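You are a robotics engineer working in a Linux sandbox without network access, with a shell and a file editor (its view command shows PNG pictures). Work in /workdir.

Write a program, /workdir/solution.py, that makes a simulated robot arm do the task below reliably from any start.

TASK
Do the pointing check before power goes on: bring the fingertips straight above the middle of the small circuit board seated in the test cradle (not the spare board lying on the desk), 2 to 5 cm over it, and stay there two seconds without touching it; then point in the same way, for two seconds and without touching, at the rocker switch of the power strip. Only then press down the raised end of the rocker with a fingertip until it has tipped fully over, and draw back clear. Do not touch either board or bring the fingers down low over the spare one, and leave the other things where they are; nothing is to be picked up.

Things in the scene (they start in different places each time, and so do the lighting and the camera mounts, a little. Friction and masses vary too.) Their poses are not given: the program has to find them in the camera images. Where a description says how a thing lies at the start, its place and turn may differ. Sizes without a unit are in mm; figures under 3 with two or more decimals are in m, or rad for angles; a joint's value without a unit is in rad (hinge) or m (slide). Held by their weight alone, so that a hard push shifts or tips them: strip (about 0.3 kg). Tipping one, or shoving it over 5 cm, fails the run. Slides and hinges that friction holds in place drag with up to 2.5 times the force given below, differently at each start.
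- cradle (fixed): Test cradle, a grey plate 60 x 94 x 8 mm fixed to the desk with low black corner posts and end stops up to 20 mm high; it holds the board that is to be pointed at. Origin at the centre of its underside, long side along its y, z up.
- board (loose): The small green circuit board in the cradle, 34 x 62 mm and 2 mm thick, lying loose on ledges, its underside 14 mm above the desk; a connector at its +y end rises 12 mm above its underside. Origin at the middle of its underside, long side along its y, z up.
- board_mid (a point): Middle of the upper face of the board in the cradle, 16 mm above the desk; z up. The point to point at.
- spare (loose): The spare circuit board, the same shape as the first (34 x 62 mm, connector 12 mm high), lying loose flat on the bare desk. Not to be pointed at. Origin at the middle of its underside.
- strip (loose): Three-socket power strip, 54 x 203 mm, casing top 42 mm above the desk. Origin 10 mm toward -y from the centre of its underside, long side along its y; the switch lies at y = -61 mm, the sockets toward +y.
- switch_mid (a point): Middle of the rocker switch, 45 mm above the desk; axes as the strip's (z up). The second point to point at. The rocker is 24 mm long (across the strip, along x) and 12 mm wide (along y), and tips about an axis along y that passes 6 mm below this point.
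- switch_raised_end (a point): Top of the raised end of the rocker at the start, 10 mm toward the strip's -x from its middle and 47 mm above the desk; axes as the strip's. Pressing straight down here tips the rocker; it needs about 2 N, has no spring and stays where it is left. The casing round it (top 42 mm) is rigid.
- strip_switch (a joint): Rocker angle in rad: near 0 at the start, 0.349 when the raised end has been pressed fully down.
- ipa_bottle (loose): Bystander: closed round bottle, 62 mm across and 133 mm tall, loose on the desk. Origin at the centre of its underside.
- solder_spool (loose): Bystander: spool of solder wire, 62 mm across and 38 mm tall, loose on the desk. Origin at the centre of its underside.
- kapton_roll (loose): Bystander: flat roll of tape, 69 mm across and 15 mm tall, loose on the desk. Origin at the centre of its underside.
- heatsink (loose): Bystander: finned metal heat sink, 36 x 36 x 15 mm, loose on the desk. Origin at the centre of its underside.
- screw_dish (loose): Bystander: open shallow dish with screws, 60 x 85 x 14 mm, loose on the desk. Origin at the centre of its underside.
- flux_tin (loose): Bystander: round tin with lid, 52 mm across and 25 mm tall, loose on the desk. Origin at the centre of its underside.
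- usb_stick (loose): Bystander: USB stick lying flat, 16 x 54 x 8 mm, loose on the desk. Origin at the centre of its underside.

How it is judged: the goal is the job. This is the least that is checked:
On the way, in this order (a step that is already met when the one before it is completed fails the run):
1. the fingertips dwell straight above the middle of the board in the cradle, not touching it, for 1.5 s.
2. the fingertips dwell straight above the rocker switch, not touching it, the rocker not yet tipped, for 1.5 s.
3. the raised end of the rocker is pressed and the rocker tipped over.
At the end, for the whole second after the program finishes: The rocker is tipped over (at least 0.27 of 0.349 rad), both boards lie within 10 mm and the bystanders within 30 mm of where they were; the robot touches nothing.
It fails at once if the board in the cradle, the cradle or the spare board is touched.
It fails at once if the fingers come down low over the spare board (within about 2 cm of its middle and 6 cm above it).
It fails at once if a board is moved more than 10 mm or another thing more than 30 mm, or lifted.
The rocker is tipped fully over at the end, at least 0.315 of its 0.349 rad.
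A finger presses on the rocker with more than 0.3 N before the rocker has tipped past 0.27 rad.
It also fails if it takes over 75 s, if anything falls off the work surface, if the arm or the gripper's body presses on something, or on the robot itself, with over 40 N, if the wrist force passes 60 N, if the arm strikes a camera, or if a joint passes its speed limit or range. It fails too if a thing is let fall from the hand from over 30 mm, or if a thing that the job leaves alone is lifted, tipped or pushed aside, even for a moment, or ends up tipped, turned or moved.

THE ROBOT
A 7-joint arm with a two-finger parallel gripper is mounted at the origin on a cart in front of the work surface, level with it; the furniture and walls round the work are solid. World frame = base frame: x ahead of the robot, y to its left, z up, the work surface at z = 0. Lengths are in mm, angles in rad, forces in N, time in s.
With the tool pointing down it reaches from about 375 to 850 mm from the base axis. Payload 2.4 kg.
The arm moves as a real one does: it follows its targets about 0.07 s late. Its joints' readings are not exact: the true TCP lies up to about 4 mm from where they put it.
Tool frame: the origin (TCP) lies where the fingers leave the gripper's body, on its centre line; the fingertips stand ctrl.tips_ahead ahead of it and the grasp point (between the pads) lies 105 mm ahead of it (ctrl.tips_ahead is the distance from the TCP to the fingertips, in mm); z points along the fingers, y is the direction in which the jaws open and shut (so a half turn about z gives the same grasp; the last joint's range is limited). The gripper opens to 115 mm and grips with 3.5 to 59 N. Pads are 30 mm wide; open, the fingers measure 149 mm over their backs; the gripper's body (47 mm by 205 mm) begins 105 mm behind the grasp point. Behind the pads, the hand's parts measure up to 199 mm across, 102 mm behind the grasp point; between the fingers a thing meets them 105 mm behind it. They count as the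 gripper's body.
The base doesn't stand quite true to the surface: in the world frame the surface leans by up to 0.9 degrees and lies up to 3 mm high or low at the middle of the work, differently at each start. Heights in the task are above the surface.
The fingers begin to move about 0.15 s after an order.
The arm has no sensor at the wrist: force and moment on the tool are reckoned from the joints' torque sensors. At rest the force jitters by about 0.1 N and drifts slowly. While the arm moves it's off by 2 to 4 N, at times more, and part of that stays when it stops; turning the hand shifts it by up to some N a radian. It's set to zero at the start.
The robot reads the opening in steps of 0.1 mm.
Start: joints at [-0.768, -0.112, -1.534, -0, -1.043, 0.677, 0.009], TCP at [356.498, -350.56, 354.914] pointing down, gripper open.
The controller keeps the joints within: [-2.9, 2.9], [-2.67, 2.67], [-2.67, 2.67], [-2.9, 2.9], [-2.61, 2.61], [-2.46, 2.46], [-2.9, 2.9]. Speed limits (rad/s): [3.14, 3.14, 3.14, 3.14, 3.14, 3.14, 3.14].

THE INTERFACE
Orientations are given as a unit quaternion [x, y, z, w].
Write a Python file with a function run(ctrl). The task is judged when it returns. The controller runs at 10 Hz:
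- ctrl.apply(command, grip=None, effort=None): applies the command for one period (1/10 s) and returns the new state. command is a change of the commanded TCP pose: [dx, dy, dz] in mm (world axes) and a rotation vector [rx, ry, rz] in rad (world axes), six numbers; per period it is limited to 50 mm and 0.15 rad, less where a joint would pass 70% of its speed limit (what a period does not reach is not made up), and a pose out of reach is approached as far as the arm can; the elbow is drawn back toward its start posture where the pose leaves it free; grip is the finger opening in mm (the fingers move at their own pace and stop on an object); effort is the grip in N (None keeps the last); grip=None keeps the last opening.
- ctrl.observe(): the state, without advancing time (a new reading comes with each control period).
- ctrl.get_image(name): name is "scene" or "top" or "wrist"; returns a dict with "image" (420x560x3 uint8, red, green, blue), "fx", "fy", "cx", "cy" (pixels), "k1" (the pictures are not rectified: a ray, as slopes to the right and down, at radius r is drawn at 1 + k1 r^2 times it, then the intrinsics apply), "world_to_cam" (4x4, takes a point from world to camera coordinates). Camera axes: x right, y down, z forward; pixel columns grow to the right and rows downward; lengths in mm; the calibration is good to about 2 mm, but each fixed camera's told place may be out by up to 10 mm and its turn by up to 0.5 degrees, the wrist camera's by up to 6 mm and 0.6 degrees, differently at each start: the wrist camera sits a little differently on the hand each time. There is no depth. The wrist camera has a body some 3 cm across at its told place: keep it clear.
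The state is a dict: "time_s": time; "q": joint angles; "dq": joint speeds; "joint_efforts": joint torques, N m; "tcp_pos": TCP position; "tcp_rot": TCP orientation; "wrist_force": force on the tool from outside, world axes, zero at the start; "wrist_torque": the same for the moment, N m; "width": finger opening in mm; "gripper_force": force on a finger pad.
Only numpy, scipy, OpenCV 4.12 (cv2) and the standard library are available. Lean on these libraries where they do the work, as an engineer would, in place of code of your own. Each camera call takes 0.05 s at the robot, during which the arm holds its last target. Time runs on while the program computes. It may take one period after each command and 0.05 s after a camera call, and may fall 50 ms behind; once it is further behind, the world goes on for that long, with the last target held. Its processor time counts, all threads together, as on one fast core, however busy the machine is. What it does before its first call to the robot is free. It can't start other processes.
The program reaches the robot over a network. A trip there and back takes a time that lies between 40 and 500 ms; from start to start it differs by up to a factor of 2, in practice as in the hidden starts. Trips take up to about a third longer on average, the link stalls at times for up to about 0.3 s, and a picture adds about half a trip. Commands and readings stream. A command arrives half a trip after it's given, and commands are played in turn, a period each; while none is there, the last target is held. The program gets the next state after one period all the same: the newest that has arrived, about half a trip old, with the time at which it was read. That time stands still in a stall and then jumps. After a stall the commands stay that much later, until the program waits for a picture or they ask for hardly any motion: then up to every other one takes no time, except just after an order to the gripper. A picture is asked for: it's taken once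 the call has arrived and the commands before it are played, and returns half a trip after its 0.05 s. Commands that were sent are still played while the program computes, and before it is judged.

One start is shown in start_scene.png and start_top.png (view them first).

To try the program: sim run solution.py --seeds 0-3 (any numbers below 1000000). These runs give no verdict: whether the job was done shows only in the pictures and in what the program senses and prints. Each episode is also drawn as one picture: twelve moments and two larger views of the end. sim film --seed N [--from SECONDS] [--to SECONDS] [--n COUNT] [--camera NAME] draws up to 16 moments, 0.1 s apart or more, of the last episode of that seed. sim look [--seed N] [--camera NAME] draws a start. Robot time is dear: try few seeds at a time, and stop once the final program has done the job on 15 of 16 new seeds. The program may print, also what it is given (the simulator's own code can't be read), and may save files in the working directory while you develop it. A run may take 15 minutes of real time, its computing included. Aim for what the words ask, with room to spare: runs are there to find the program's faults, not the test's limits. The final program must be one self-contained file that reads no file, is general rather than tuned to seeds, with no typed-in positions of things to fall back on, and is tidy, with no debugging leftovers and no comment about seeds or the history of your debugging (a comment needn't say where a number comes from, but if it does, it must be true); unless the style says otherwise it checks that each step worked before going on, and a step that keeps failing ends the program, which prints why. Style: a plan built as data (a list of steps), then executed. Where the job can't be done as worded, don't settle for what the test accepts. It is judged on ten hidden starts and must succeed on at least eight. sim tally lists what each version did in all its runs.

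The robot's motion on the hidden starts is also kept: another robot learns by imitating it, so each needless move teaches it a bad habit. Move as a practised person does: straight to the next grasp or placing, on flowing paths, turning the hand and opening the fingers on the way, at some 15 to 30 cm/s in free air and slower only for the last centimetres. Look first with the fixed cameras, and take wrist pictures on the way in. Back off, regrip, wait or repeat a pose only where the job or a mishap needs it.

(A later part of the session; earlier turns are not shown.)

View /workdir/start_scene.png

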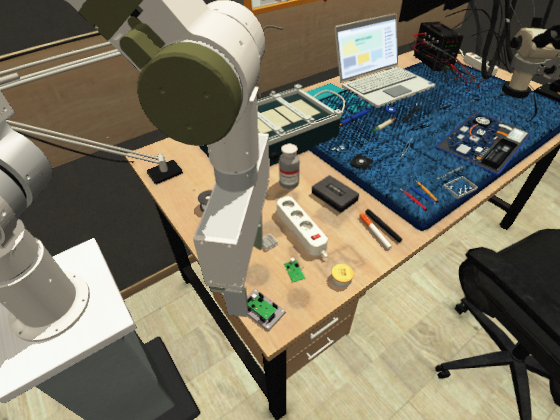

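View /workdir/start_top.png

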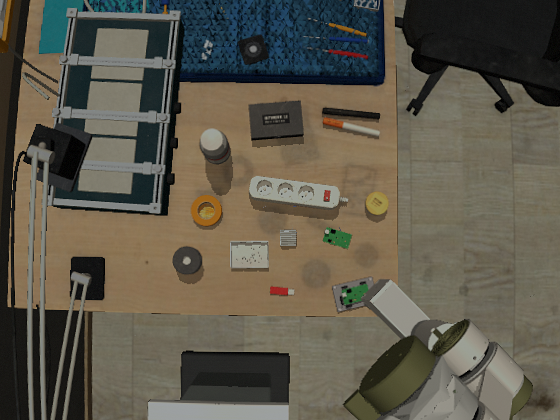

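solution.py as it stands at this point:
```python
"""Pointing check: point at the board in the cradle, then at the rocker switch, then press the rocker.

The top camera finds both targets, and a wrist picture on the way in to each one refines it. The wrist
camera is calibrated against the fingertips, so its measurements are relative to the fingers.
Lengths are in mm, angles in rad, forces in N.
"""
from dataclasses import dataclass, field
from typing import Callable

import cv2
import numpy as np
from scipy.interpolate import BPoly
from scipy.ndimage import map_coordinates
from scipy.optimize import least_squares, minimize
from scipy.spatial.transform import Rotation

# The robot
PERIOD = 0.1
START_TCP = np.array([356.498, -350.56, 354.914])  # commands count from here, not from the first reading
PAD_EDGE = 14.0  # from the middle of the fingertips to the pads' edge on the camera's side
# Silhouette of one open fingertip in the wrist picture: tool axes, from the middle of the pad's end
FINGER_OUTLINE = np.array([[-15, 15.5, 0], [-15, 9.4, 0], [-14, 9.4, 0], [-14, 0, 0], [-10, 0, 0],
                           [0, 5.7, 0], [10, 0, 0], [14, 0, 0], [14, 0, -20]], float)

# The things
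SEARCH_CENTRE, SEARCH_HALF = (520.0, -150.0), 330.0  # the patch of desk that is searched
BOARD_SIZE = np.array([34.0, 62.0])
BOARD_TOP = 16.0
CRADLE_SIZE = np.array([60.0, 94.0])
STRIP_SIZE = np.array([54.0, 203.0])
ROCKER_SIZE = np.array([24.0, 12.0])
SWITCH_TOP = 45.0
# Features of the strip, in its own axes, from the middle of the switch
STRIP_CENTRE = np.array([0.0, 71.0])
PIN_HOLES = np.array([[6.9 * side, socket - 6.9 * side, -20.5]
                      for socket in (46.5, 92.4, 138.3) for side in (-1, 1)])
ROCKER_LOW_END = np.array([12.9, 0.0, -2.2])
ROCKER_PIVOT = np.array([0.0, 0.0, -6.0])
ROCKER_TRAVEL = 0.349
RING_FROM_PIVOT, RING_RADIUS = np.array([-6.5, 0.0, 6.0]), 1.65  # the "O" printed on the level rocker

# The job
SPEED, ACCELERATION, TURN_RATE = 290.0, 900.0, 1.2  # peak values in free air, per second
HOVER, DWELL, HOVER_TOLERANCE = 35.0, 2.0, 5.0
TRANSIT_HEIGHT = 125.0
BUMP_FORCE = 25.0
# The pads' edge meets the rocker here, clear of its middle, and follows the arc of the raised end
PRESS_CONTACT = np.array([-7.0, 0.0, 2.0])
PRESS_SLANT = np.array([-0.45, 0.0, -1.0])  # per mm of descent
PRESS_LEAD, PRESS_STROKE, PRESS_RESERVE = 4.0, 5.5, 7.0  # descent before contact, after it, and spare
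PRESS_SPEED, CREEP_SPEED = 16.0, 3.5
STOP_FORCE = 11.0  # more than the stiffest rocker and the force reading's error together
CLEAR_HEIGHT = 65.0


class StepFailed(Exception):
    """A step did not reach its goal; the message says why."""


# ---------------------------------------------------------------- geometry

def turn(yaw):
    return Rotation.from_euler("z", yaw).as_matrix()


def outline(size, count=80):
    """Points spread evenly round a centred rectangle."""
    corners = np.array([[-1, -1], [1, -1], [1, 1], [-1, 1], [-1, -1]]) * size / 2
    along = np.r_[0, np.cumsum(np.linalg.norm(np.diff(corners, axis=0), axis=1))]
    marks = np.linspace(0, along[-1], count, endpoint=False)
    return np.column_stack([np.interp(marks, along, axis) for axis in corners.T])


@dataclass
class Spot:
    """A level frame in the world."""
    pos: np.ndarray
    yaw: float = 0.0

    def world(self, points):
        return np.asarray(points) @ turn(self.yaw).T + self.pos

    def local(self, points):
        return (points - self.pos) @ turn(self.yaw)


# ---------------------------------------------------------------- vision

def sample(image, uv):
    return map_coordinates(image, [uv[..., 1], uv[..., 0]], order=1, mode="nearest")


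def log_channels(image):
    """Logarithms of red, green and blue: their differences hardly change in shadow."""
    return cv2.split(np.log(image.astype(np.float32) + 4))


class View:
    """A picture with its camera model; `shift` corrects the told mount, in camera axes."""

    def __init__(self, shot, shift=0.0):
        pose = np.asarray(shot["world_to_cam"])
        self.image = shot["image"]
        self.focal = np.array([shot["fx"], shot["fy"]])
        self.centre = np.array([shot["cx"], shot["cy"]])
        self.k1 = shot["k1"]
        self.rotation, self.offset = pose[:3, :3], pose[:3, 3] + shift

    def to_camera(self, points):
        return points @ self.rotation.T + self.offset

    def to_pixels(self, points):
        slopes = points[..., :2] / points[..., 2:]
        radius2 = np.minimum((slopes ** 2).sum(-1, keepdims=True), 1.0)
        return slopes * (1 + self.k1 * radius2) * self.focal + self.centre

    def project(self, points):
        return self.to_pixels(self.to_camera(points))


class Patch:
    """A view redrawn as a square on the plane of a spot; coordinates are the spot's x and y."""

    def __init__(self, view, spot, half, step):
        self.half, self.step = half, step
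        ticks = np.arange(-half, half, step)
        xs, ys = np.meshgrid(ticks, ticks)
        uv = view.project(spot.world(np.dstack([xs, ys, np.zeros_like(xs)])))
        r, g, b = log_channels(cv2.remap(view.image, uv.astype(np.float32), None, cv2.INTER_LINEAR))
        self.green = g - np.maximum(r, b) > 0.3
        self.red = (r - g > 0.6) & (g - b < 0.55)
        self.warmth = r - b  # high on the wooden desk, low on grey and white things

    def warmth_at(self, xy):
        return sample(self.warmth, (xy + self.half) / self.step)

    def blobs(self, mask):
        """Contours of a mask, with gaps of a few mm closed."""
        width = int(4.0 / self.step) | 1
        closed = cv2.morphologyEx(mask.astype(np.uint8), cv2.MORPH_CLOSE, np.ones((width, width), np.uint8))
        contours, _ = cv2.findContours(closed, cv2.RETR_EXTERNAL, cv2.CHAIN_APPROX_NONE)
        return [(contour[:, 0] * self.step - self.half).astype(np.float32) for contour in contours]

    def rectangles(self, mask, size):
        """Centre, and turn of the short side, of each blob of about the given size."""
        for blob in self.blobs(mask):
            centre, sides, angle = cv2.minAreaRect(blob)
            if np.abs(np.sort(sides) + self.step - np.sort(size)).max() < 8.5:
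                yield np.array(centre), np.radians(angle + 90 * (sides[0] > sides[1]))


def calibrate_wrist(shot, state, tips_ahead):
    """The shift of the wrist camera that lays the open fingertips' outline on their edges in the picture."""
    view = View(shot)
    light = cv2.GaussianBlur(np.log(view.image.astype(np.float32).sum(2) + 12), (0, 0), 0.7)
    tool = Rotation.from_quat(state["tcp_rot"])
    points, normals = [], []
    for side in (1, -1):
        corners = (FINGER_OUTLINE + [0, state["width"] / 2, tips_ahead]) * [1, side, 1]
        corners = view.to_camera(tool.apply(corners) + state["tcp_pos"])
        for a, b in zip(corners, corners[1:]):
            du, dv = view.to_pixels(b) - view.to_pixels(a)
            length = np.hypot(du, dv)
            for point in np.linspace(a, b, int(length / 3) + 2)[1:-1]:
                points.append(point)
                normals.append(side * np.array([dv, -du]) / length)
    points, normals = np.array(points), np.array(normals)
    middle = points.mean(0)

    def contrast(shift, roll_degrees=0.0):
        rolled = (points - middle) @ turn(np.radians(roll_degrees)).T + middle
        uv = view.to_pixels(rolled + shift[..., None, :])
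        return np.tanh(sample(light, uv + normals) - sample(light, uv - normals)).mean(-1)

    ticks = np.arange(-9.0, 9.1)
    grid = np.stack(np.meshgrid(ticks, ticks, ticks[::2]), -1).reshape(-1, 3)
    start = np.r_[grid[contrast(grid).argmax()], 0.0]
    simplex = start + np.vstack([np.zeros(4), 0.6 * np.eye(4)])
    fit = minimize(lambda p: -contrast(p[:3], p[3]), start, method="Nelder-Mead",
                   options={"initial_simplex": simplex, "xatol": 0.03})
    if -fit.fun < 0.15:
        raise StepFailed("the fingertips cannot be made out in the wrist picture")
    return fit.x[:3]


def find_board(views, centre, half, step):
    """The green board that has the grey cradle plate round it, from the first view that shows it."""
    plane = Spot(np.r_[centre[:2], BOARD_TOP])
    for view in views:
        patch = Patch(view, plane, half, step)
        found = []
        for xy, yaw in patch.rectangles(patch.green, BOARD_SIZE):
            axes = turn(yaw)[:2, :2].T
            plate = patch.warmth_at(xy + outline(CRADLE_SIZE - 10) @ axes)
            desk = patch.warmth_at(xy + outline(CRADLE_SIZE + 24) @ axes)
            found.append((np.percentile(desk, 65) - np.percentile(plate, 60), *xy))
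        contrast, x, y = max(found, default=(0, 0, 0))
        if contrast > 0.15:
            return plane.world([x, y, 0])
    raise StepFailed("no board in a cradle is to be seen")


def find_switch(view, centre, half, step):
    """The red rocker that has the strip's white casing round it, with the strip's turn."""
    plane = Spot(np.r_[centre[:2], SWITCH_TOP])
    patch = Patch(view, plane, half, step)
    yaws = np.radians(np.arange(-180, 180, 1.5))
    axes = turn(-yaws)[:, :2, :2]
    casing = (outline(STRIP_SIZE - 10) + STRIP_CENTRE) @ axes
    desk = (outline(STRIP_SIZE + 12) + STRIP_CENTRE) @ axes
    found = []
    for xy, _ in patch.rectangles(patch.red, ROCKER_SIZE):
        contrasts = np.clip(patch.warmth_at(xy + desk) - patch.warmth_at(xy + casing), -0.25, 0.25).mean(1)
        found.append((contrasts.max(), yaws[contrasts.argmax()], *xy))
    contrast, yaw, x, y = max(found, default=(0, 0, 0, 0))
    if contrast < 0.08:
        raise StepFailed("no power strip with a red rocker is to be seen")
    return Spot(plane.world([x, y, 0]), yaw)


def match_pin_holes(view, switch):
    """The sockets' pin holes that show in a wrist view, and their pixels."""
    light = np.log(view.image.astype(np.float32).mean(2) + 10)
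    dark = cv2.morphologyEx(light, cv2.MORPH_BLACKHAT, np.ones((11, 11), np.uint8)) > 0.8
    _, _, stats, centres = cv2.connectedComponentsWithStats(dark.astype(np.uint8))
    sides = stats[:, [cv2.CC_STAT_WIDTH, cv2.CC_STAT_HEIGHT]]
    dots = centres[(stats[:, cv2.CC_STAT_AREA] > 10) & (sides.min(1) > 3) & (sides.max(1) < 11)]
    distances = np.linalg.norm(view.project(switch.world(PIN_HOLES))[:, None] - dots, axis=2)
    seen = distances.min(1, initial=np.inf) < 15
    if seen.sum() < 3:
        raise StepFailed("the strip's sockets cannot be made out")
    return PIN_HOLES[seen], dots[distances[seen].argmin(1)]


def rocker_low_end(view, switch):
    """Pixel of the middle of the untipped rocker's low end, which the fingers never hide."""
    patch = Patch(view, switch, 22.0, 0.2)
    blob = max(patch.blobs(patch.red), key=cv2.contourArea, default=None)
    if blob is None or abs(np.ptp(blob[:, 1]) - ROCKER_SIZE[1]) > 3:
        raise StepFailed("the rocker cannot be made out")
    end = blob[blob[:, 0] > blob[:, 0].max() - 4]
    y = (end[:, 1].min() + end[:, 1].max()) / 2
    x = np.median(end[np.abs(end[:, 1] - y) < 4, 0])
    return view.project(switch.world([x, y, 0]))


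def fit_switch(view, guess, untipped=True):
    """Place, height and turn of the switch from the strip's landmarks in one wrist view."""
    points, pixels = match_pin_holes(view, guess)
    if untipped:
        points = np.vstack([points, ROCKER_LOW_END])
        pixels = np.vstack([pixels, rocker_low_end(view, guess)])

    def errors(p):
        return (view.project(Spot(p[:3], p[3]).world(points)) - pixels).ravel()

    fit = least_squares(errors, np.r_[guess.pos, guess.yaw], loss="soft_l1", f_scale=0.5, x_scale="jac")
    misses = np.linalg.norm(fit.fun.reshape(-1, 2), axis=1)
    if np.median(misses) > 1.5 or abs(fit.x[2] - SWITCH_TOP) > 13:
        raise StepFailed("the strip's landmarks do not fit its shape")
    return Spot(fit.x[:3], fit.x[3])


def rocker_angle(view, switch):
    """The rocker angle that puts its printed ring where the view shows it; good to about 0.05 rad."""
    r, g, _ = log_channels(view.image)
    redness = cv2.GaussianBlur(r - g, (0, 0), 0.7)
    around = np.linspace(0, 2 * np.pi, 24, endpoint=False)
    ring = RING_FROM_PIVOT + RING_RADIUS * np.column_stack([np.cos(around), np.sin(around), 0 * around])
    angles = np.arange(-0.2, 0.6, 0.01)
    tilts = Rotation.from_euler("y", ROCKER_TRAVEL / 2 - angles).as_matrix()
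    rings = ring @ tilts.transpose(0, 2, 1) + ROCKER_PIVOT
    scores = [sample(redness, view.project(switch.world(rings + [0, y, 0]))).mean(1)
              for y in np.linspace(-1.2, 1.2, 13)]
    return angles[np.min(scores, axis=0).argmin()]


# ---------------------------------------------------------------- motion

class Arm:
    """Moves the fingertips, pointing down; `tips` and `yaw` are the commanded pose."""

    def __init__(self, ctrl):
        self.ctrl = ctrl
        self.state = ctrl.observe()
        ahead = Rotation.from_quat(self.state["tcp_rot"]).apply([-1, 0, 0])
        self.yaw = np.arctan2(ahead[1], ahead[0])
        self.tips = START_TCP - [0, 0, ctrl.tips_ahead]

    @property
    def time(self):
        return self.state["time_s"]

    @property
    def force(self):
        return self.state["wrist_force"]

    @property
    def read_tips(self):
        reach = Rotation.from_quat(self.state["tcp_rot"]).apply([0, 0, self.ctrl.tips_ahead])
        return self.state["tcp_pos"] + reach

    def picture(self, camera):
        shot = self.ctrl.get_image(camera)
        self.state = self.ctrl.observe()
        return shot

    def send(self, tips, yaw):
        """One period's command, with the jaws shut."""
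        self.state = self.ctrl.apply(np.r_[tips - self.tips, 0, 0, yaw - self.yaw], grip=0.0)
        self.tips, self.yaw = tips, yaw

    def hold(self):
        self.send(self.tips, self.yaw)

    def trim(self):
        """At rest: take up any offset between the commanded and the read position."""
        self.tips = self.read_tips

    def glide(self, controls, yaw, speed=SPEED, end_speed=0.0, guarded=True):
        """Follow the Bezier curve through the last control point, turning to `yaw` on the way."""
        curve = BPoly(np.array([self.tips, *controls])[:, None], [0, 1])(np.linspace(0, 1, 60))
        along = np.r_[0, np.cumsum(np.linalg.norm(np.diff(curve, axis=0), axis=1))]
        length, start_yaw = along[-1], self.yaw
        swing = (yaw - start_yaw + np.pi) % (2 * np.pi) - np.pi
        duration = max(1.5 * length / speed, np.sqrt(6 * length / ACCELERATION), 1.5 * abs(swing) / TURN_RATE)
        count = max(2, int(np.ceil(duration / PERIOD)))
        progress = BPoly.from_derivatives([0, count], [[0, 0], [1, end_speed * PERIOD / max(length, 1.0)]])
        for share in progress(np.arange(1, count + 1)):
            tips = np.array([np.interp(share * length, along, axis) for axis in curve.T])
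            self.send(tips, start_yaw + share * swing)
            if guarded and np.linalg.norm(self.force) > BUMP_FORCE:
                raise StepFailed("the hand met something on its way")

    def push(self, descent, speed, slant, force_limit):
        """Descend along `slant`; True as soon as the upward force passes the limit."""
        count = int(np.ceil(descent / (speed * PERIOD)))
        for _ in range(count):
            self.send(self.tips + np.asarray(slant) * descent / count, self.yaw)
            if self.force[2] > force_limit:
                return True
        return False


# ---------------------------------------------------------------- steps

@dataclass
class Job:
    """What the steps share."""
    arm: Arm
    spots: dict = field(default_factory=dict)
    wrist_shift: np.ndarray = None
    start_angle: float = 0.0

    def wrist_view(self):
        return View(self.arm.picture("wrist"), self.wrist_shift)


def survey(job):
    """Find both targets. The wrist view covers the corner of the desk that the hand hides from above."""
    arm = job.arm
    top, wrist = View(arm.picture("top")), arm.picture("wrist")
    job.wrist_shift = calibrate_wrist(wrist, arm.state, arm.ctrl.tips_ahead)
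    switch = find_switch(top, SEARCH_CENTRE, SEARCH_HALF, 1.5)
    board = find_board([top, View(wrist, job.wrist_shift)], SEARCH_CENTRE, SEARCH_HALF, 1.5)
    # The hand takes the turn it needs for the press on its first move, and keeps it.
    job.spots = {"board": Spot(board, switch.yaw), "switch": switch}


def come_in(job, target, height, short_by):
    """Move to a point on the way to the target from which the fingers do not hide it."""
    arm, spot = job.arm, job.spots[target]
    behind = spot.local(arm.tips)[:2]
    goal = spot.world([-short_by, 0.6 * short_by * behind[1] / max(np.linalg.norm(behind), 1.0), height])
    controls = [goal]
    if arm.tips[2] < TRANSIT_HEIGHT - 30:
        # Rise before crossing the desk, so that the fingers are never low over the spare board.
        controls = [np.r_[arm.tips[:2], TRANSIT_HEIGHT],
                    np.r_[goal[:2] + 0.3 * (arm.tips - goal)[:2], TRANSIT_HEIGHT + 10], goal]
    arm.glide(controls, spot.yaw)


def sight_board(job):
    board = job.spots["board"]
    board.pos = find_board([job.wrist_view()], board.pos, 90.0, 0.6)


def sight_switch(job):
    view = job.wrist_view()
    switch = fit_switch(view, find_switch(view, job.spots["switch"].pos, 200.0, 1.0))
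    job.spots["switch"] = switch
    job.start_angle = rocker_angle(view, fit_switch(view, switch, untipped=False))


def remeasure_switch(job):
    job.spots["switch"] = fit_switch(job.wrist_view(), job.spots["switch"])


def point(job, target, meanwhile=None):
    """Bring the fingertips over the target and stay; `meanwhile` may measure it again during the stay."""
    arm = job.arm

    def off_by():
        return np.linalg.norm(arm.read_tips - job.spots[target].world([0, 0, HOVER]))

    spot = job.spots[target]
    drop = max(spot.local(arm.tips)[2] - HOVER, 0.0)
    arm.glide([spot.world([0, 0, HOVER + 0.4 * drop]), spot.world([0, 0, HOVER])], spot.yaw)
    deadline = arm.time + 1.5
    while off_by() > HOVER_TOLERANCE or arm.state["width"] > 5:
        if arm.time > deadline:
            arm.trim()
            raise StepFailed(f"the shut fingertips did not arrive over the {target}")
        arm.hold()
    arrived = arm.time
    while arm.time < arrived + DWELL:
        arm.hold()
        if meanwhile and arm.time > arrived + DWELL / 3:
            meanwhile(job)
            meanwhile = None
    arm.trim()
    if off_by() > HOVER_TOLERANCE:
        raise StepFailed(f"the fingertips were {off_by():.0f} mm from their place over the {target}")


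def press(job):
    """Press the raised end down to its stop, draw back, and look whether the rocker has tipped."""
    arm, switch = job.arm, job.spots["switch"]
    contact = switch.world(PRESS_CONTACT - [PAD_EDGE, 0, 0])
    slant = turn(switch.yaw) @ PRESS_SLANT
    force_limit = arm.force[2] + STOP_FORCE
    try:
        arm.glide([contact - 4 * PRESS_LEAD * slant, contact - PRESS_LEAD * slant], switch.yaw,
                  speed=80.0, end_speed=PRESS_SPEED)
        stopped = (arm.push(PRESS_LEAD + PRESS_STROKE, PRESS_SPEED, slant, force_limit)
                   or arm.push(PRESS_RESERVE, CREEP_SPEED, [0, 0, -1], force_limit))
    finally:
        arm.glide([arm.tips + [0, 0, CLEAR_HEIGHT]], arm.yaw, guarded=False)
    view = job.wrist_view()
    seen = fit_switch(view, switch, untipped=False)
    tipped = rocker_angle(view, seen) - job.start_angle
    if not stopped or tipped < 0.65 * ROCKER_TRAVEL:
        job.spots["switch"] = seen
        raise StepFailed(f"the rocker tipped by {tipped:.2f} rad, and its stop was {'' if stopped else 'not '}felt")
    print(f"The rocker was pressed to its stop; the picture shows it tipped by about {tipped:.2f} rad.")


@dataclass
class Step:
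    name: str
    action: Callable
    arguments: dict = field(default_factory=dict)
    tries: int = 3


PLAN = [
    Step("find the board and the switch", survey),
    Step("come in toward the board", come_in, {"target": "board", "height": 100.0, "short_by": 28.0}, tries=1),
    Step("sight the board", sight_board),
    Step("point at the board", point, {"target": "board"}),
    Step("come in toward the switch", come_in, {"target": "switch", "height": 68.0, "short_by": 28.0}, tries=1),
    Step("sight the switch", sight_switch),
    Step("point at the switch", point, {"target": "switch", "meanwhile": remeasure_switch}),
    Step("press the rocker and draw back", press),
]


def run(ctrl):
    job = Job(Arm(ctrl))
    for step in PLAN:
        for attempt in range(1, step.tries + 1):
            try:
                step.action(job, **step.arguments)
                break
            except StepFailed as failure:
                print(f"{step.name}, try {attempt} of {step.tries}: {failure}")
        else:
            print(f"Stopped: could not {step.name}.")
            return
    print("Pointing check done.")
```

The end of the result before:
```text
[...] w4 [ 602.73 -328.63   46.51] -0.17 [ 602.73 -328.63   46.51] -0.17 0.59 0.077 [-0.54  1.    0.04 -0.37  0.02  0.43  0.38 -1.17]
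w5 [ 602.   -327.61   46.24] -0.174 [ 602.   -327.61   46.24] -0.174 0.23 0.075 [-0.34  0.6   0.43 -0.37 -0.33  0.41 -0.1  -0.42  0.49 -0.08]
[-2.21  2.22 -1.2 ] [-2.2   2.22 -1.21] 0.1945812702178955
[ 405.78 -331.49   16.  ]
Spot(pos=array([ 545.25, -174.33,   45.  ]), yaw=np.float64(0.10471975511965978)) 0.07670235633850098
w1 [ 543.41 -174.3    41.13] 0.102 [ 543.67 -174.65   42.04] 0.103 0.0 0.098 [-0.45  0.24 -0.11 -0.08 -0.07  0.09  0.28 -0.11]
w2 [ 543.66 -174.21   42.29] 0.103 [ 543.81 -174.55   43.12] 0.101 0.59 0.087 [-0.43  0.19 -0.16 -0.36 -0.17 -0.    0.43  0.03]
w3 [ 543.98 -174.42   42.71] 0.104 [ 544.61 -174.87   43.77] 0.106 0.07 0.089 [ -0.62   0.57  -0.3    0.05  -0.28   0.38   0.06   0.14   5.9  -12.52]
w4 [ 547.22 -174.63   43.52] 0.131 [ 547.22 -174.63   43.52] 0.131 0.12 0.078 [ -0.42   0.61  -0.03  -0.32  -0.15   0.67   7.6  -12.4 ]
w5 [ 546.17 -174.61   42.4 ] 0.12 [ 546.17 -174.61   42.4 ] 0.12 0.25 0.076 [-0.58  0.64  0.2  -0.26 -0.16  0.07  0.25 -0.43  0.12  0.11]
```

```bash
cd /workdir; python3 - <<'E'
s=open('solution.py').read()
old=s[s.index("    def errors(p):"):s.index("    return Spot(fit.x[:3], fit.x[3])")]
new='''    def errors(p, used):
        return (view.project(Spot(p[:3], p[3]).world(points[used])) - pixels[used]).ravel()

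    rough = least_squares(errors, np.r_[guess.pos, guess.yaw], loss="soft_l1", f_scale=0.5, x_scale="jac",
                          args=(slice(None),))
    agreeing = np.linalg.norm(rough.fun.reshape(-1, 2), axis=1) < 2.0
    fit = least_squares(errors, rough.x, x_scale="jac", args=(agreeing,)) if agreeing.sum() >= 3 else None
    if fit is None or abs(fit.x[2] - SWITCH_TOP) > 13:
        raise StepFailed("the strip's landmarks do not fit its shape")
'''
s=s.replace(old,new).replace("tipped < 0.65 *","tipped < 0.4 *")
open('solution.py','w').write(s)
E
cat > wrap.txt <<'E'

_run=run
def run(ctrl):
    import pickle,time
    class P:
        tips_ahead=ctrl.tips_ahead
        def observe(s): return ctrl.observe()
        def apply(s,c,grip=None,effort=None):
            st=ctrl.apply(c,grip=grip,effort=effort); L['log'].append((cur[0],np.array(c),st)); return st
        def get_image(s,n):
            im=ctrl.get_image(n); L['pics'].append((cur[0],n,im,ctrl.observe())); return im
    L={'log':[],'pics':[],'spots':[]}; cur=['']
    for st in PLAN:
        def mk(st,f):
            def g(job,**k):
                cur[0]=st.name
                try: f(job,**k)
                finally:
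                    L['spots'].append((st.name,job.arm.time,{k:(v.pos.copy(),v.yaw) for k,v in job.spots.items()})); L['sh']=job.wrist_shift
            return g
        st.action=mk(st,st.action)
    try: _run(P())
    finally:
        n=f'd/r{int(time.time()*10)%10**8}_{int(L["spots"][-1][2]["switch"][0][0]) if L["spots"][-1][2] else 0}.pkl'
        pickle.dump(L,open(n,'wb')); print(n)
E
cat solution.py wrap.txt > dev.py; sim run dev.py --seeds 1-4
```

```text
seed 1: ran (16.97 s, 0.1 s of it while the program computed)
  peaks (forces smoothed over 0.04 s; joint_speed as a share of its limit): {'wrist_N': 15.57, 'joint_speed': 0.28}
  printed:
    point at the switch, try 1 of 3: the strip's sockets cannot be made out
    point at the switch, try 2 of 3: the strip's sockets cannot be made out
    The rocker was pressed to its stop; the picture shows it tipped by about 0.31 rad.
    Pointing check done.
    d/r92176898_581.pkl
seed 2: ran (8.07 s, 0.06 s of it while the program computed)
  peaks (forces smoothed over 0.04 s; joint_speed as a share of its limit): {'wrist_N': 2.19, 'joint_speed': 0.15}
  printed:
    sight the switch, try 1 of 3: the strip's sockets cannot be made out
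    sight the switch, try 2 of 3: the strip's sockets cannot be made out
    sight the switch, try 3 of 3: the strip's sockets cannot be made out
    Stopped: could not sight the switch.
    d/r92176814_652.pkl
seed 3: ran (8.12 s)
  peaks (forces smoothed over 0.04 s; joint_speed as a share of its limit): {'wrist_N': 1.84, 'joint_speed': 0.25}
  printed:
    sight the switch, try 1 of 3: the strip's sockets cannot be made out
    sight the switch, try 2 of 3: the strip's sockets cannot be made out
    sight the switch, try 3 of 3: the strip's sockets cannot be made out
    Stopped: could not sight the switch.
    d/r92176803_641.pkl
seed 4: ran (14.22 s, 0.06 s of it while the program computed)
  peaks (forces smoothed over 0.04 s; joint_speed as a share of its limit): {'wrist_N': 11.9, 'joint_speed': 0.19}
  printed:
    The rocker was pressed to its stop; the picture shows it tipped by about 0.26 rad.
    Pointing check done.
    d/r92176881_663.pkl
seed 1 drawn, picture: /workdir/pics/film_7_1.png
seed 2 drawn, picture: /workdir/pics/film_7_2.png
seed 3 drawn, picture: /workdir/pics/film_7_3.png
seed 4 drawn, picture: /workdir/pics/film_7_4.png
4 run
```

```bash
cd /workdir; cat > t6.py <<'E'
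from solution import *
import pickle,glob
rows=[]
for f in sorted(glob.glob('d/r*')):
    L=pickle.load(open(f,'rb'));P=[p for p in L['pics'] if 'the switch' in p[0] and 'find' not in p[0]]
    r=[]
    for p in (P[0],P[1]):
        im=p[2]['image'][110:300,0:330]
        light = np.log(im.astype(np.float32).mean(2) + 10)
        dark = cv2.morphologyEx(light, cv2.MORPH_BLACKHAT, np.ones((11, 11), np.uint8))
        r+= [im[...,::-1]]
    r+=[np.dstack([np.clip(dark*160,0,255).astype(np.uint8)]*3)]
    rows.append(np.hstack(r))
cv2.imwrite('m.png',cv2.resize(np.vstack(rows),None,fx=2,fy=2,interpolation=cv2.INTER_NEAREST))
E
python3 t6.py
```

View /workdir/m.png

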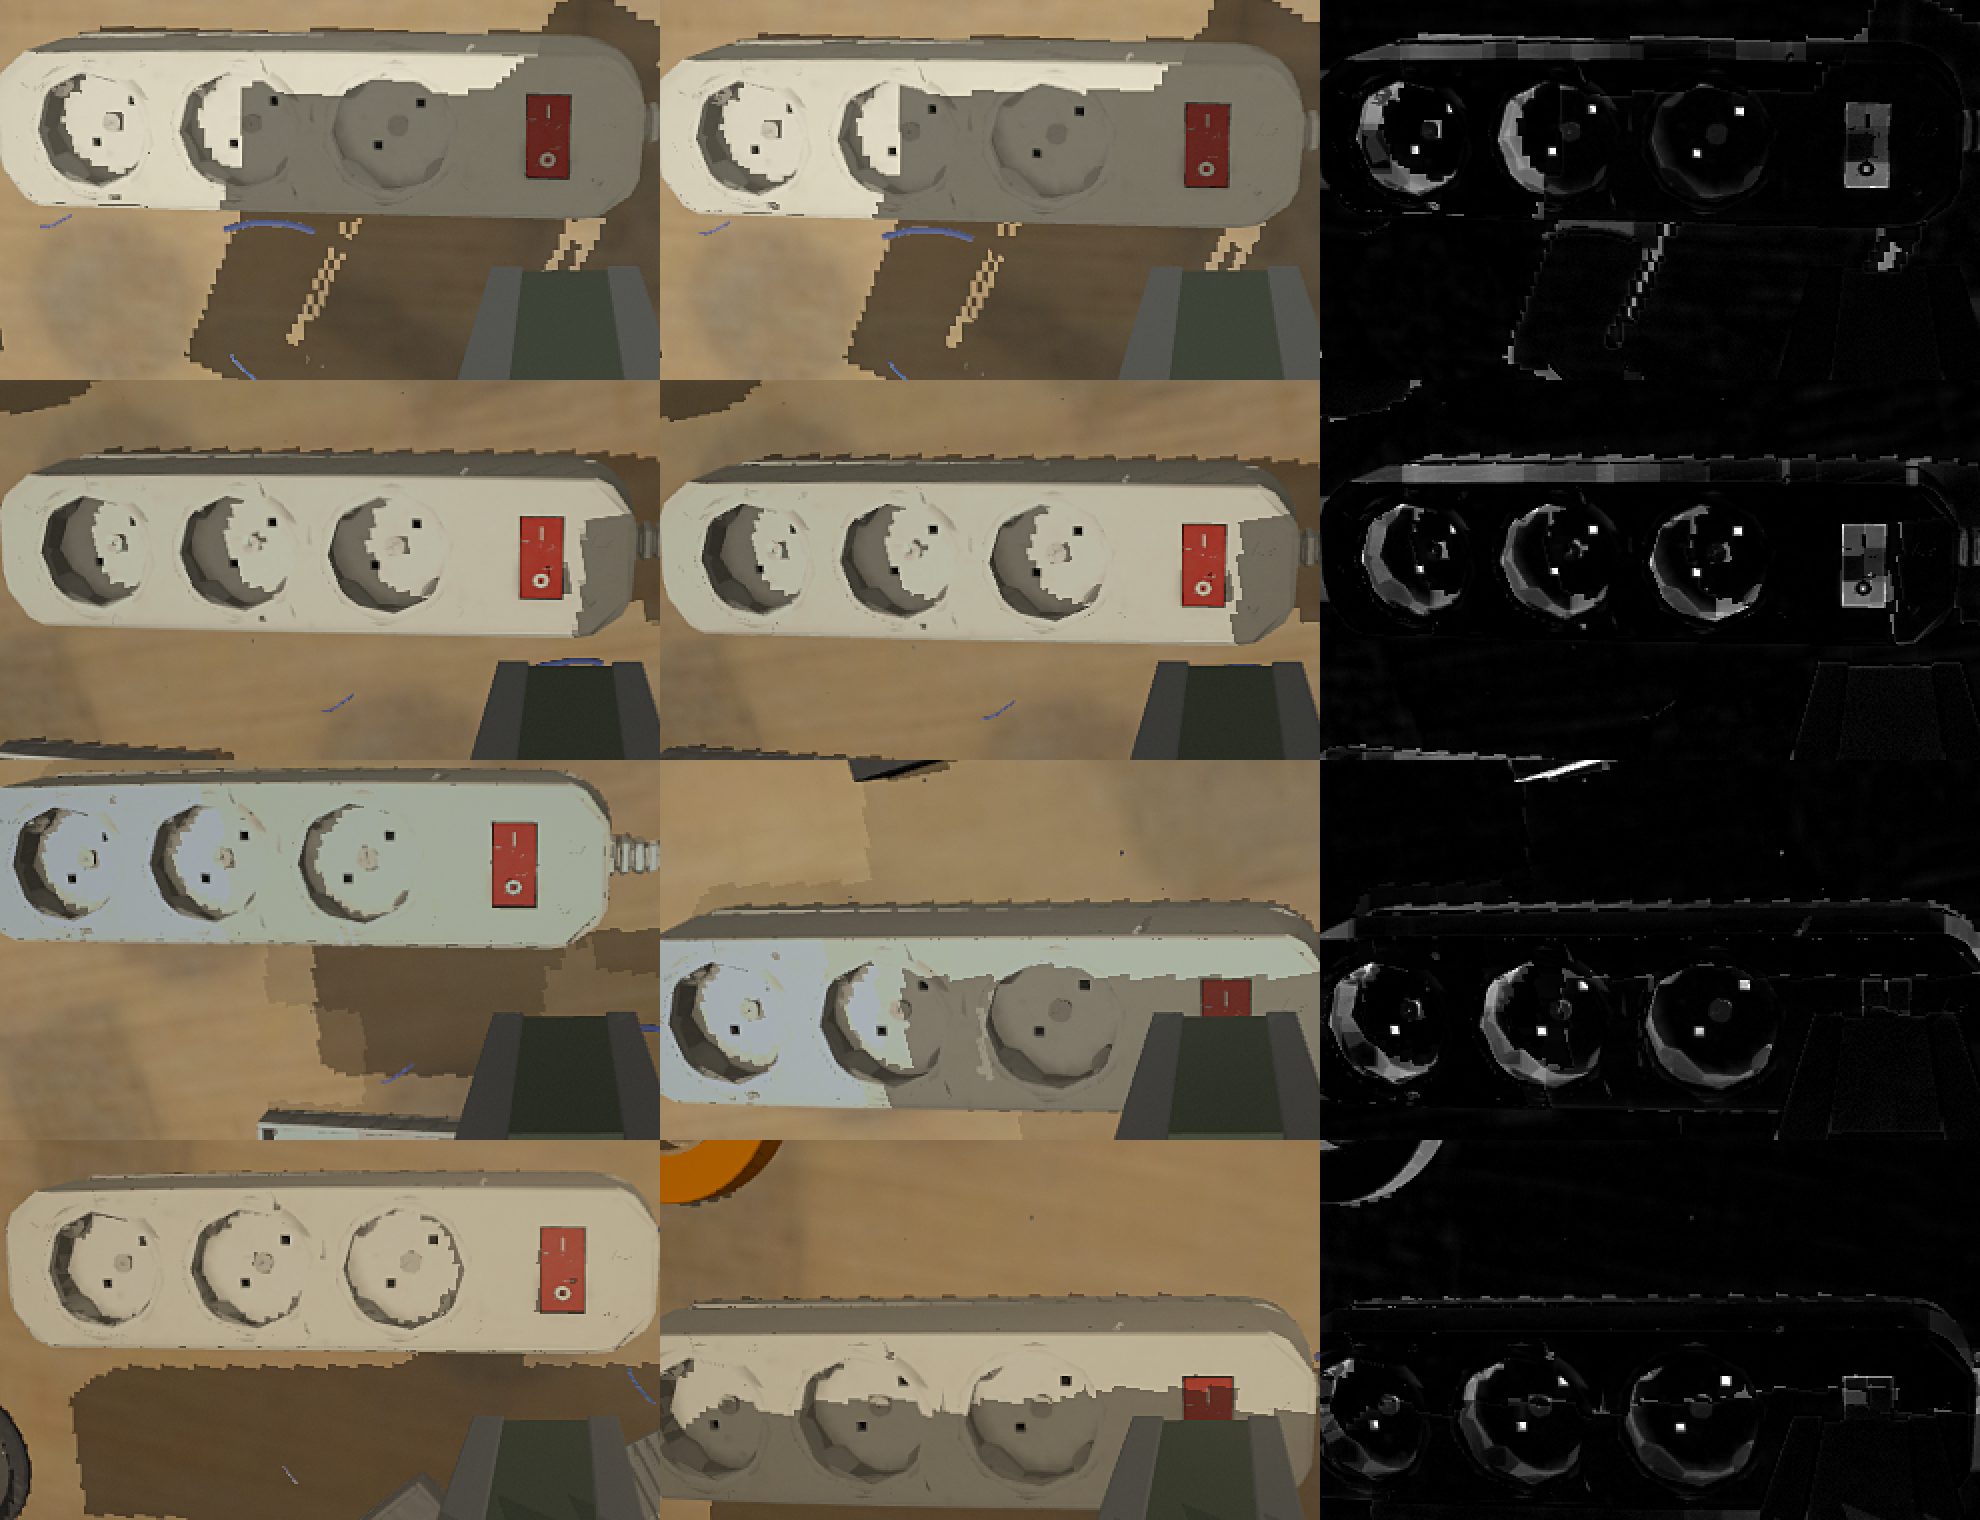

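```bash
cd /workdir; python3 - <<'E'
s=open('solution.py').read()
old=s[s.index("def match_pin_holes"):s.index("def rocker_low_end")]
new='''def match_pin_holes(view, switch):
    """The sockets' pin holes that show in a wrist view, and their pixels."""
    light = view.image.astype(np.float32).mean(2) + 10
    smooth = cv2.GaussianBlur(light, (0, 0), 0.8)
    surround = cv2.erode(smooth, cv2.circle(np.zeros((11, 11), np.uint8), (5, 5), 5, 1))
    darkness = np.log(surround / smooth)  # high only where a spot is darker than all round it
    rows, columns = np.nonzero((darkness > 0.4) & (darkness == cv2.dilate(darkness, np.ones((9, 9), np.uint8))))
    points, pixels = [], []
    for hole, (u, v) in zip(PIN_HOLES, view.project(switch.world(PIN_HOLES))):
        near = np.hypot(columns - u, rows - v) < 16
        if near.any():
            row, column = max(zip(rows[near], columns[near]), key=lambda at: darkness[at])
            window = cv2.getRectSubPix(light, (7, 7), (float(column), float(row)))
            moments = cv2.moments(np.maximum(0.85 * surround[row, column] - window, 0))
            points.append(hole)
            pixels.append(np.array([moments["m10"], moments["m01"]]) / moments["m00"] + [column - 3, row - 3])
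    if len(points) < 3:
        raise StepFailed("the strip's sockets cannot be made out")
    return np.array(points), np.array(pixels)


'''
s=s.replace(old,new)
old=s[s.index("PIN_HOLES = "):s.index("ROCKER_LOW_END =")]
s=s.replace(old,"PIN_HOLES = np.array([[6.9, 39.6, -20.5], [-6.9, 53.4, -20.5], [-6.9, 99.3, -20.5], [-6.9, 145.2, -20.5]])\n")
open('solution.py','w').write(s)
E
cat > t7.py <<'E'
from solution import *
import solution as S_, pickle,glob
np.set_printoptions(precision=2,suppress=True,linewidth=170)
runs=[]
for f in sorted(glob.glob('d/q*')):
    D=pickle.load(open(f,'rb'));runs.append((f,[(k,View(D[k],D['sh'])) for k in ['w1','w2','w3','w5']],D['w'][0]))
for f in sorted(glob.glob('d/r*')):
    L=pickle.load(open(f,'rb'))
    runs.append((f,[({'sight':'w1','point':'w2','press':'w5'}[p[0][:5]],View(p[2],L['sh'])) for p in L['pics'] if p[0][:5] in('sight','point','press') and 'board' not in p[0]],L['spots'][0][2]['switch'][0]))
if __name__=='__main__':
  for f,V,p in runs:
    print(f);S=find_switch(V[0][1],p,200,1.)
    for k,v in V:
        a=fit_switch(v,S,k<'w4');b=fit_switch(v,a,False);pts,px=match_pin_holes(v,a)
        print(k,a.pos,round(a.yaw,3),b.pos-a.pos,round(b.yaw,3),round(rocker_angle(v,b),2),(v.project(a.world(pts))-px).ravel())
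E
python3 t7.py
cat > t8.py <<'E'
from solution import *
import pickle,glob,sys
np.set_printoptions(precision=2,suppress=True,linewidth=170)
for f in sys.argv[1:]:
    L=pickle.load(open(f,'rb'));print(f,[(n,round(t,1)) for n,t,_ in L['spots']])
    sp=[s for s in L['spots'] if s[0].startswith('point at the sw')][-1][2]['switch'];S=Spot(*sp);print(sp)
    f0=None
    for n,c,s in L['log']:
        if n.startswith('press'):
            if f0 is None:f0=s['wrist_force']
            t=s['tcp_pos']+Rotation.from_quat(s['tcp_rot']).apply([0,0,116.4])
            print(round(s['time_s'],2),c[:3],S.local(t)+[14,0,0],s['wrist_force']-f0)
E
python3 t8.py d/r*_581.pkl d/r*_663.pkl
```

```text
d/q1258_600.pkl
w1 [ 599.33 -326.41   44.9 ] -0.196 [ 0.42 -0.47  1.12] -0.194 0.04 [ 0.02 -0.12 -0.74  0.62 -0.19  0.19  0.51 -0.3 ]
w2 [ 600.12 -326.96   45.78] -0.192 [ 0.57 -0.59  1.21] -0.189 -0.07 [-0.18 -0.13 -0.7   0.7  -0.16  0.13  0.53 -0.31]
w3 [ 599.69 -327.04   45.1 ] -0.195 [ 0.61 -0.79  1.57] -0.192 0.01 [-0.42  0.01 -0.85  0.82 -0.34  0.08  0.85 -0.36]
w5 [ 602.17 -327.75   46.52] -0.174 [ 0. -0.  0.] -0.174 0.27 [ 0.39 -0.47 -0.38  0.47 -0.3   0.08  0.31 -0.08]
d/q1277_545.pkl
w1 [ 543.45 -174.33   41.13] 0.102 [ 0.32 -0.38  1.04] 0.103 0.02 [-0.19 -0.1  -0.5   0.36  0.09  0.08  0.24 -0.15]
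w2 [ 543.67 -174.16   42.08] 0.103 [ 0.24 -0.28  0.7 ] 0.103 0.59 [-0.17 -0.16 -0.3   0.2  -0.17  0.08  0.33 -0.08]
w3 [ 543.74 -174.32   42.  ] 0.103 [ 0.39 -0.32  0.79] 0.104 0.04 [-0.16 -0.16 -0.5   0.53  0.03  0.2   0.31 -0.3 ]
w5 [ 546.36 -174.81   42.66] 0.122 [ 0. -0.  0.] 0.122 0.28 [ 0.23 -0.37 -0.29  0.41 -0.08  0.01  0.15 -0.04]
d/r92176803_641.pkl
w1 [ 638.69 -269.85   40.52] 0.023 [ 0.8  -0.41  1.3 ] 0.028 0.09 [ 0.01  0.22 -0.66  0.75 -0.26  0.18  0.53 -0.45]
w1 [ 638.79 -269.87   40.57] 0.024 [ 0.75 -0.44  1.36] 0.029 0.1 [-0.09  0.14 -0.56  0.65 -0.36  0.34  0.59 -0.5 ]
w1 [ 638.76 -269.8    40.32] 0.025 [ 0.8  -0.48  1.48] 0.029 0.11 [-0.09  0.18 -0.66  0.77 -0.31  0.07  0.59 -0.37]
d/r92176814_652.pkl
w1 [ 643.09 -178.24   41.19] -0.177 [ 0.42 -0.45  1.04] -0.174 0.01 [-0.04 -0.   -0.41  0.52 -0.4  -0.    0.52 -0.17]
w1 [ 643.25 -178.47   41.77] -0.175 [ 0.3  -0.31  0.73] -0.173 0.01 [ 0.09 -0.11 -0.44  0.49 -0.3  -0.01  0.42 -0.13]
w1 [ 643.22 -178.51   41.67] -0.175 [ 0.33 -0.39  0.92] -0.173 0.01 [ 0.06 -0.12 -0.52  0.49 -0.34  0.01  0.49 -0.13]
d/r92176881_663.pkl
w1 [ 663.47 -151.2    43.19] -0.171 [ 0.34 -0.48  1.08] -0.168 0.0 [-0.11  0.02 -0.49  0.48 -0.12  0.04  0.37 -0.2 ]
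w2 [ 663.76 -151.69   43.74] -0.169 [ 0.3  -0.36  0.8 ] -0.168 -0.05 [-0.16 -0.05 -0.49  0.3   0.05 -0.    0.24 -0.09]
w5 [ 663.77 -151.84   44.11] -0.169 [ 0.  0. -0.] -0.169 0.27 [ 0.24 -0.2  -0.26  0.24 -0.11 -0.06  0.13  0.03]
d/r92176898_581.pkl
w1 [ 580.75 -129.65   42.08] 0.175 [ 0.39 -0.38  1.26] 0.176 -0.02 [-0.2  -0.18 -0.58  0.32 -0.15  0.25  0.45 -0.22]
w2 [ 581.05 -129.74   42.02] 0.177 [ 0.33 -0.29  0.81] 0.177 0.59 [-0.08 -0.17 -0.57  0.15 -0.12  0.18  0.38 -0.11]
w2 [ 581.04 -129.76   41.98] 0.177 [ 0.32 -0.31  0.85] 0.176 0.37 [-0.21 -0.2  -0.47  0.17 -0.09  0.1   0.36 -0.07]
w2 [ 581.09 -129.78   42.07] 0.177 [ 0.37 -0.33  0.93] 0.177 0.59 [-0.27 -0.31 -0.49  0.36 -0.1   0.1   0.41 -0.1 ]
w5 [ 581.62 -130.24   43.8 ] 0.178 [-0. -0.  0.] 0.178 0.23 [ 0.18 -0.37 -0.27  0.39  0.    0.05  0.09 -0.06]
d/r92176898_581.pkl [('find the board and the switch', 0.6), ('come in toward the board', 2.0), ('sight the board', 2.4), ('point at the board', 5.5), ('come in toward the switch', 6.7), ('sight the switch', 7.0), ('point at the switch', 8.9), ('point at the switch', 10.2), ('point at the switch', 12.5), ('press the rocker and draw back', 15.5)]
(array([ 581.2 , -129.76,   42.12]), np.float64(0.1810168456307036))
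12.57 [-1.02 -0.21 -1.41] [13.37  0.3  35.48] [0. 0. 0.]
12.69 [-2.62 -0.54 -3.69] [13.41  0.31 35.36] [-0.1   0.28  0.28]
12.79 [-3.54 -0.72 -5.21] [13.44  0.27 35.32] [-0.54  0.24  0.13]
12.88 [-3.79 -0.76 -5.94] [14.37 -0.13 35.33] [-0.47  0.82 -0.07]
12.97 [-3.41 -0.67 -5.84] [13.74  0.1  32.39] [1.76 0.43 1.44]
13.08 [-2.52 -0.48 -4.83] [ 6.6   2.89 23.55] [ 0.65  2.39 -1.27]
13.2 [-1.31 -0.24 -2.82] [ 1.41  2.32 17.31] [-0.83  1.52 -0.05]
13.28 [-0.7  -0.13 -1.58] [-1.82  2.01 13.33] [ 1.31  2.84 -0.24]
13.39 [-0.7  -0.13 -1.58] [-4.82  1.09  7.9 ] [1.   1.8  0.29]
13.49 [-0.7  -0.13 -1.58] [-5.95  0.61  5.2 ] [0.95 2.7  0.8 ]
13.6 [-0.7  -0.13 -1.58] [-6.1   0.14  3.87] [1.13 2.34 0.38]
13.7 [-0.7  -0.13 -1.58] [-6.54 -0.05  2.52] [ 0.95  2.56 -0.32]
13.79 [-0.7  -0.13 -1.58] [-6.92 -0.09  1.3 ] [1.09 3.6  2.11]
13.9 [ 0.    0.   -0.35] [-7.47 -0.09  0.36] [-0.35  4.16  4.27]
13.97 [ 0.    0.   -0.35] [-8.23 -0.09 -0.83] [-0.51  3.87  5.25]
14.1 [ 0.    0.   -0.35] [-8.86 -0.09 -2.18] [-1.07  4.38  6.75]
14.18 [ 0.    0.   -0.35] [-8.87 -0.07 -2.24] [-1.38  4.2   9.59]
14.27 [ 0.    0.   -0.35] [-8.87 -0.07 -2.24] [-1.43  4.14  9.45]
14.39 [ 0.    0.   -0.35] [-8.85 -0.09 -2.25] [-2.13  4.22 10.55]
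14.49 [ 0.    0.   -0.35] [-8.85 -0.08 -2.27] [-2.46  4.37 11.77]
14.59 [0.  0.  3.6] [-8.86 -0.08 -2.29] [-2.68  4.59 12.53]
14.68 [-0.    0.    9.29] [-8.89 -0.1  -2.31] [-2.97  4.69 13.36]
14.77 [ 0.   0.  12.7] [-8.85 -0.11 -2.31] [-3.11  4.69 13.95]
14.88 [ 0.    0.   13.83] [-8.82 -0.1  -2.2 ] [-1.97  4.54  5.26]
14.98 [ 0.   0.  12.7] [-10.95   0.6    1.13] [ 0.84  0.63 -4.84]
15.09 [0.   0.   9.29] [-10.77   0.62  16.24] [-0.61 -0.05 -3.37]
15.18 [0.  0.  3.6] [-8.46 -0.48 31.74] [ 0.    1.56 -3.72]
d/r92176881_663.pkl [('find the board and the switch', 0.7), ('come in toward the board', 1.9), ('sight the board', 2.3), ('point at the board', 5.4), ('come in toward the switch', 6.7), ('sight the switch', 7.2), ('point at the switch', 10.0), ('press the rocker and draw back', 12.8)]
(array([ 663.67, -151.59,   43.71]), np.float64(-0.1684778360472471))
10.07 [-1.11  0.16 -1.31] [14.33  0.4  34.43] [0. 0. 0.]
10.17 [-2.84  0.4  -3.45] [14.14  0.41 34.25] [ 0.02 -0.14  0.55]
10.28 [-3.82  0.55 -4.9 ] [13.7   0.44 33.97] [-0.37  0.49  0.69]
10.38 [-4.05  0.6  -5.64] [13.34  0.45 33.01] [-0.74  0.08  1.24]
10.46 [-3.59  0.54 -5.62] [11.33  0.56 30.56] [-0.47  0.12  2.89]
10.57 [-2.6   0.41 -4.72] [ 6.63  0.79 25.07] [0.25 1.68 1.56]
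10.67 [-1.32  0.22 -2.79] [ 2.8   0.97 20.04] [0.25 0.6  1.29]
10.78 [-0.7   0.12 -1.58] [-1.76  1.22 13.43] [-0.95  0.26  0.44]
10.88 [-0.7   0.12 -1.58] [-4.84  1.24  8.51] [-0.42  2.52  1.79]
10.97 [-0.7   0.12 -1.58] [-6.58  0.68  5.57] [0.11 2.9  1.57]
11.07 [-0.7   0.12 -1.58] [-7.18  0.34  4.05] [0.07 2.1  1.83]
11.17 [-0.7   0.12 -1.58] [-7.62  0.12  2.94] [-0.24  2.58  2.39]
11.26 [-0.7   0.12 -1.58] [-7.83  0.04  2.03] [-1.42  2.86  6.61]
11.38 [ 0.    0.   -0.35] [-8.38  0.01  1.05] [-2.85  3.92 10.6 ]
11.48 [ 0.    0.   -0.35] [-9.36  0.03 -0.59] [-2.49  3.5   9.58]
11.57 [ 0.    0.   -0.35] [-9.85  0.02 -1.75] [-2.57  3.29  8.53]
11.68 [ 0.    0.   -0.35] [-9.83  0.01 -1.82] [-2.6   3.18 12.13]
11.78 [0.  0.  3.6] [-9.83  0.03 -1.81] [-2.77  3.12 12.32]
11.87 [0.   0.   9.29] [-9.82  0.02 -1.81] [-2.88  3.2  12.58]
11.98 [ 0.   0.  12.7] [-9.83  0.02 -1.83] [-3.08  3.32 13.49]
12.08 [ 0.    0.   13.83] [-9.84  0.01 -1.74] [-1.46  2.72  5.63]
12.17 [ 0.   0.  12.7] [-10.74   0.     0.08] [ 0.32  2.68 -1.75]
12.28 [0.   0.   9.29] [-12.38   0.09  12.98] [-0.91  0.87 -2.71]
12.34 [0.  0.  3.6] [-9.79 -0.09 24.73] [-1.12  1.9   0.97]
```

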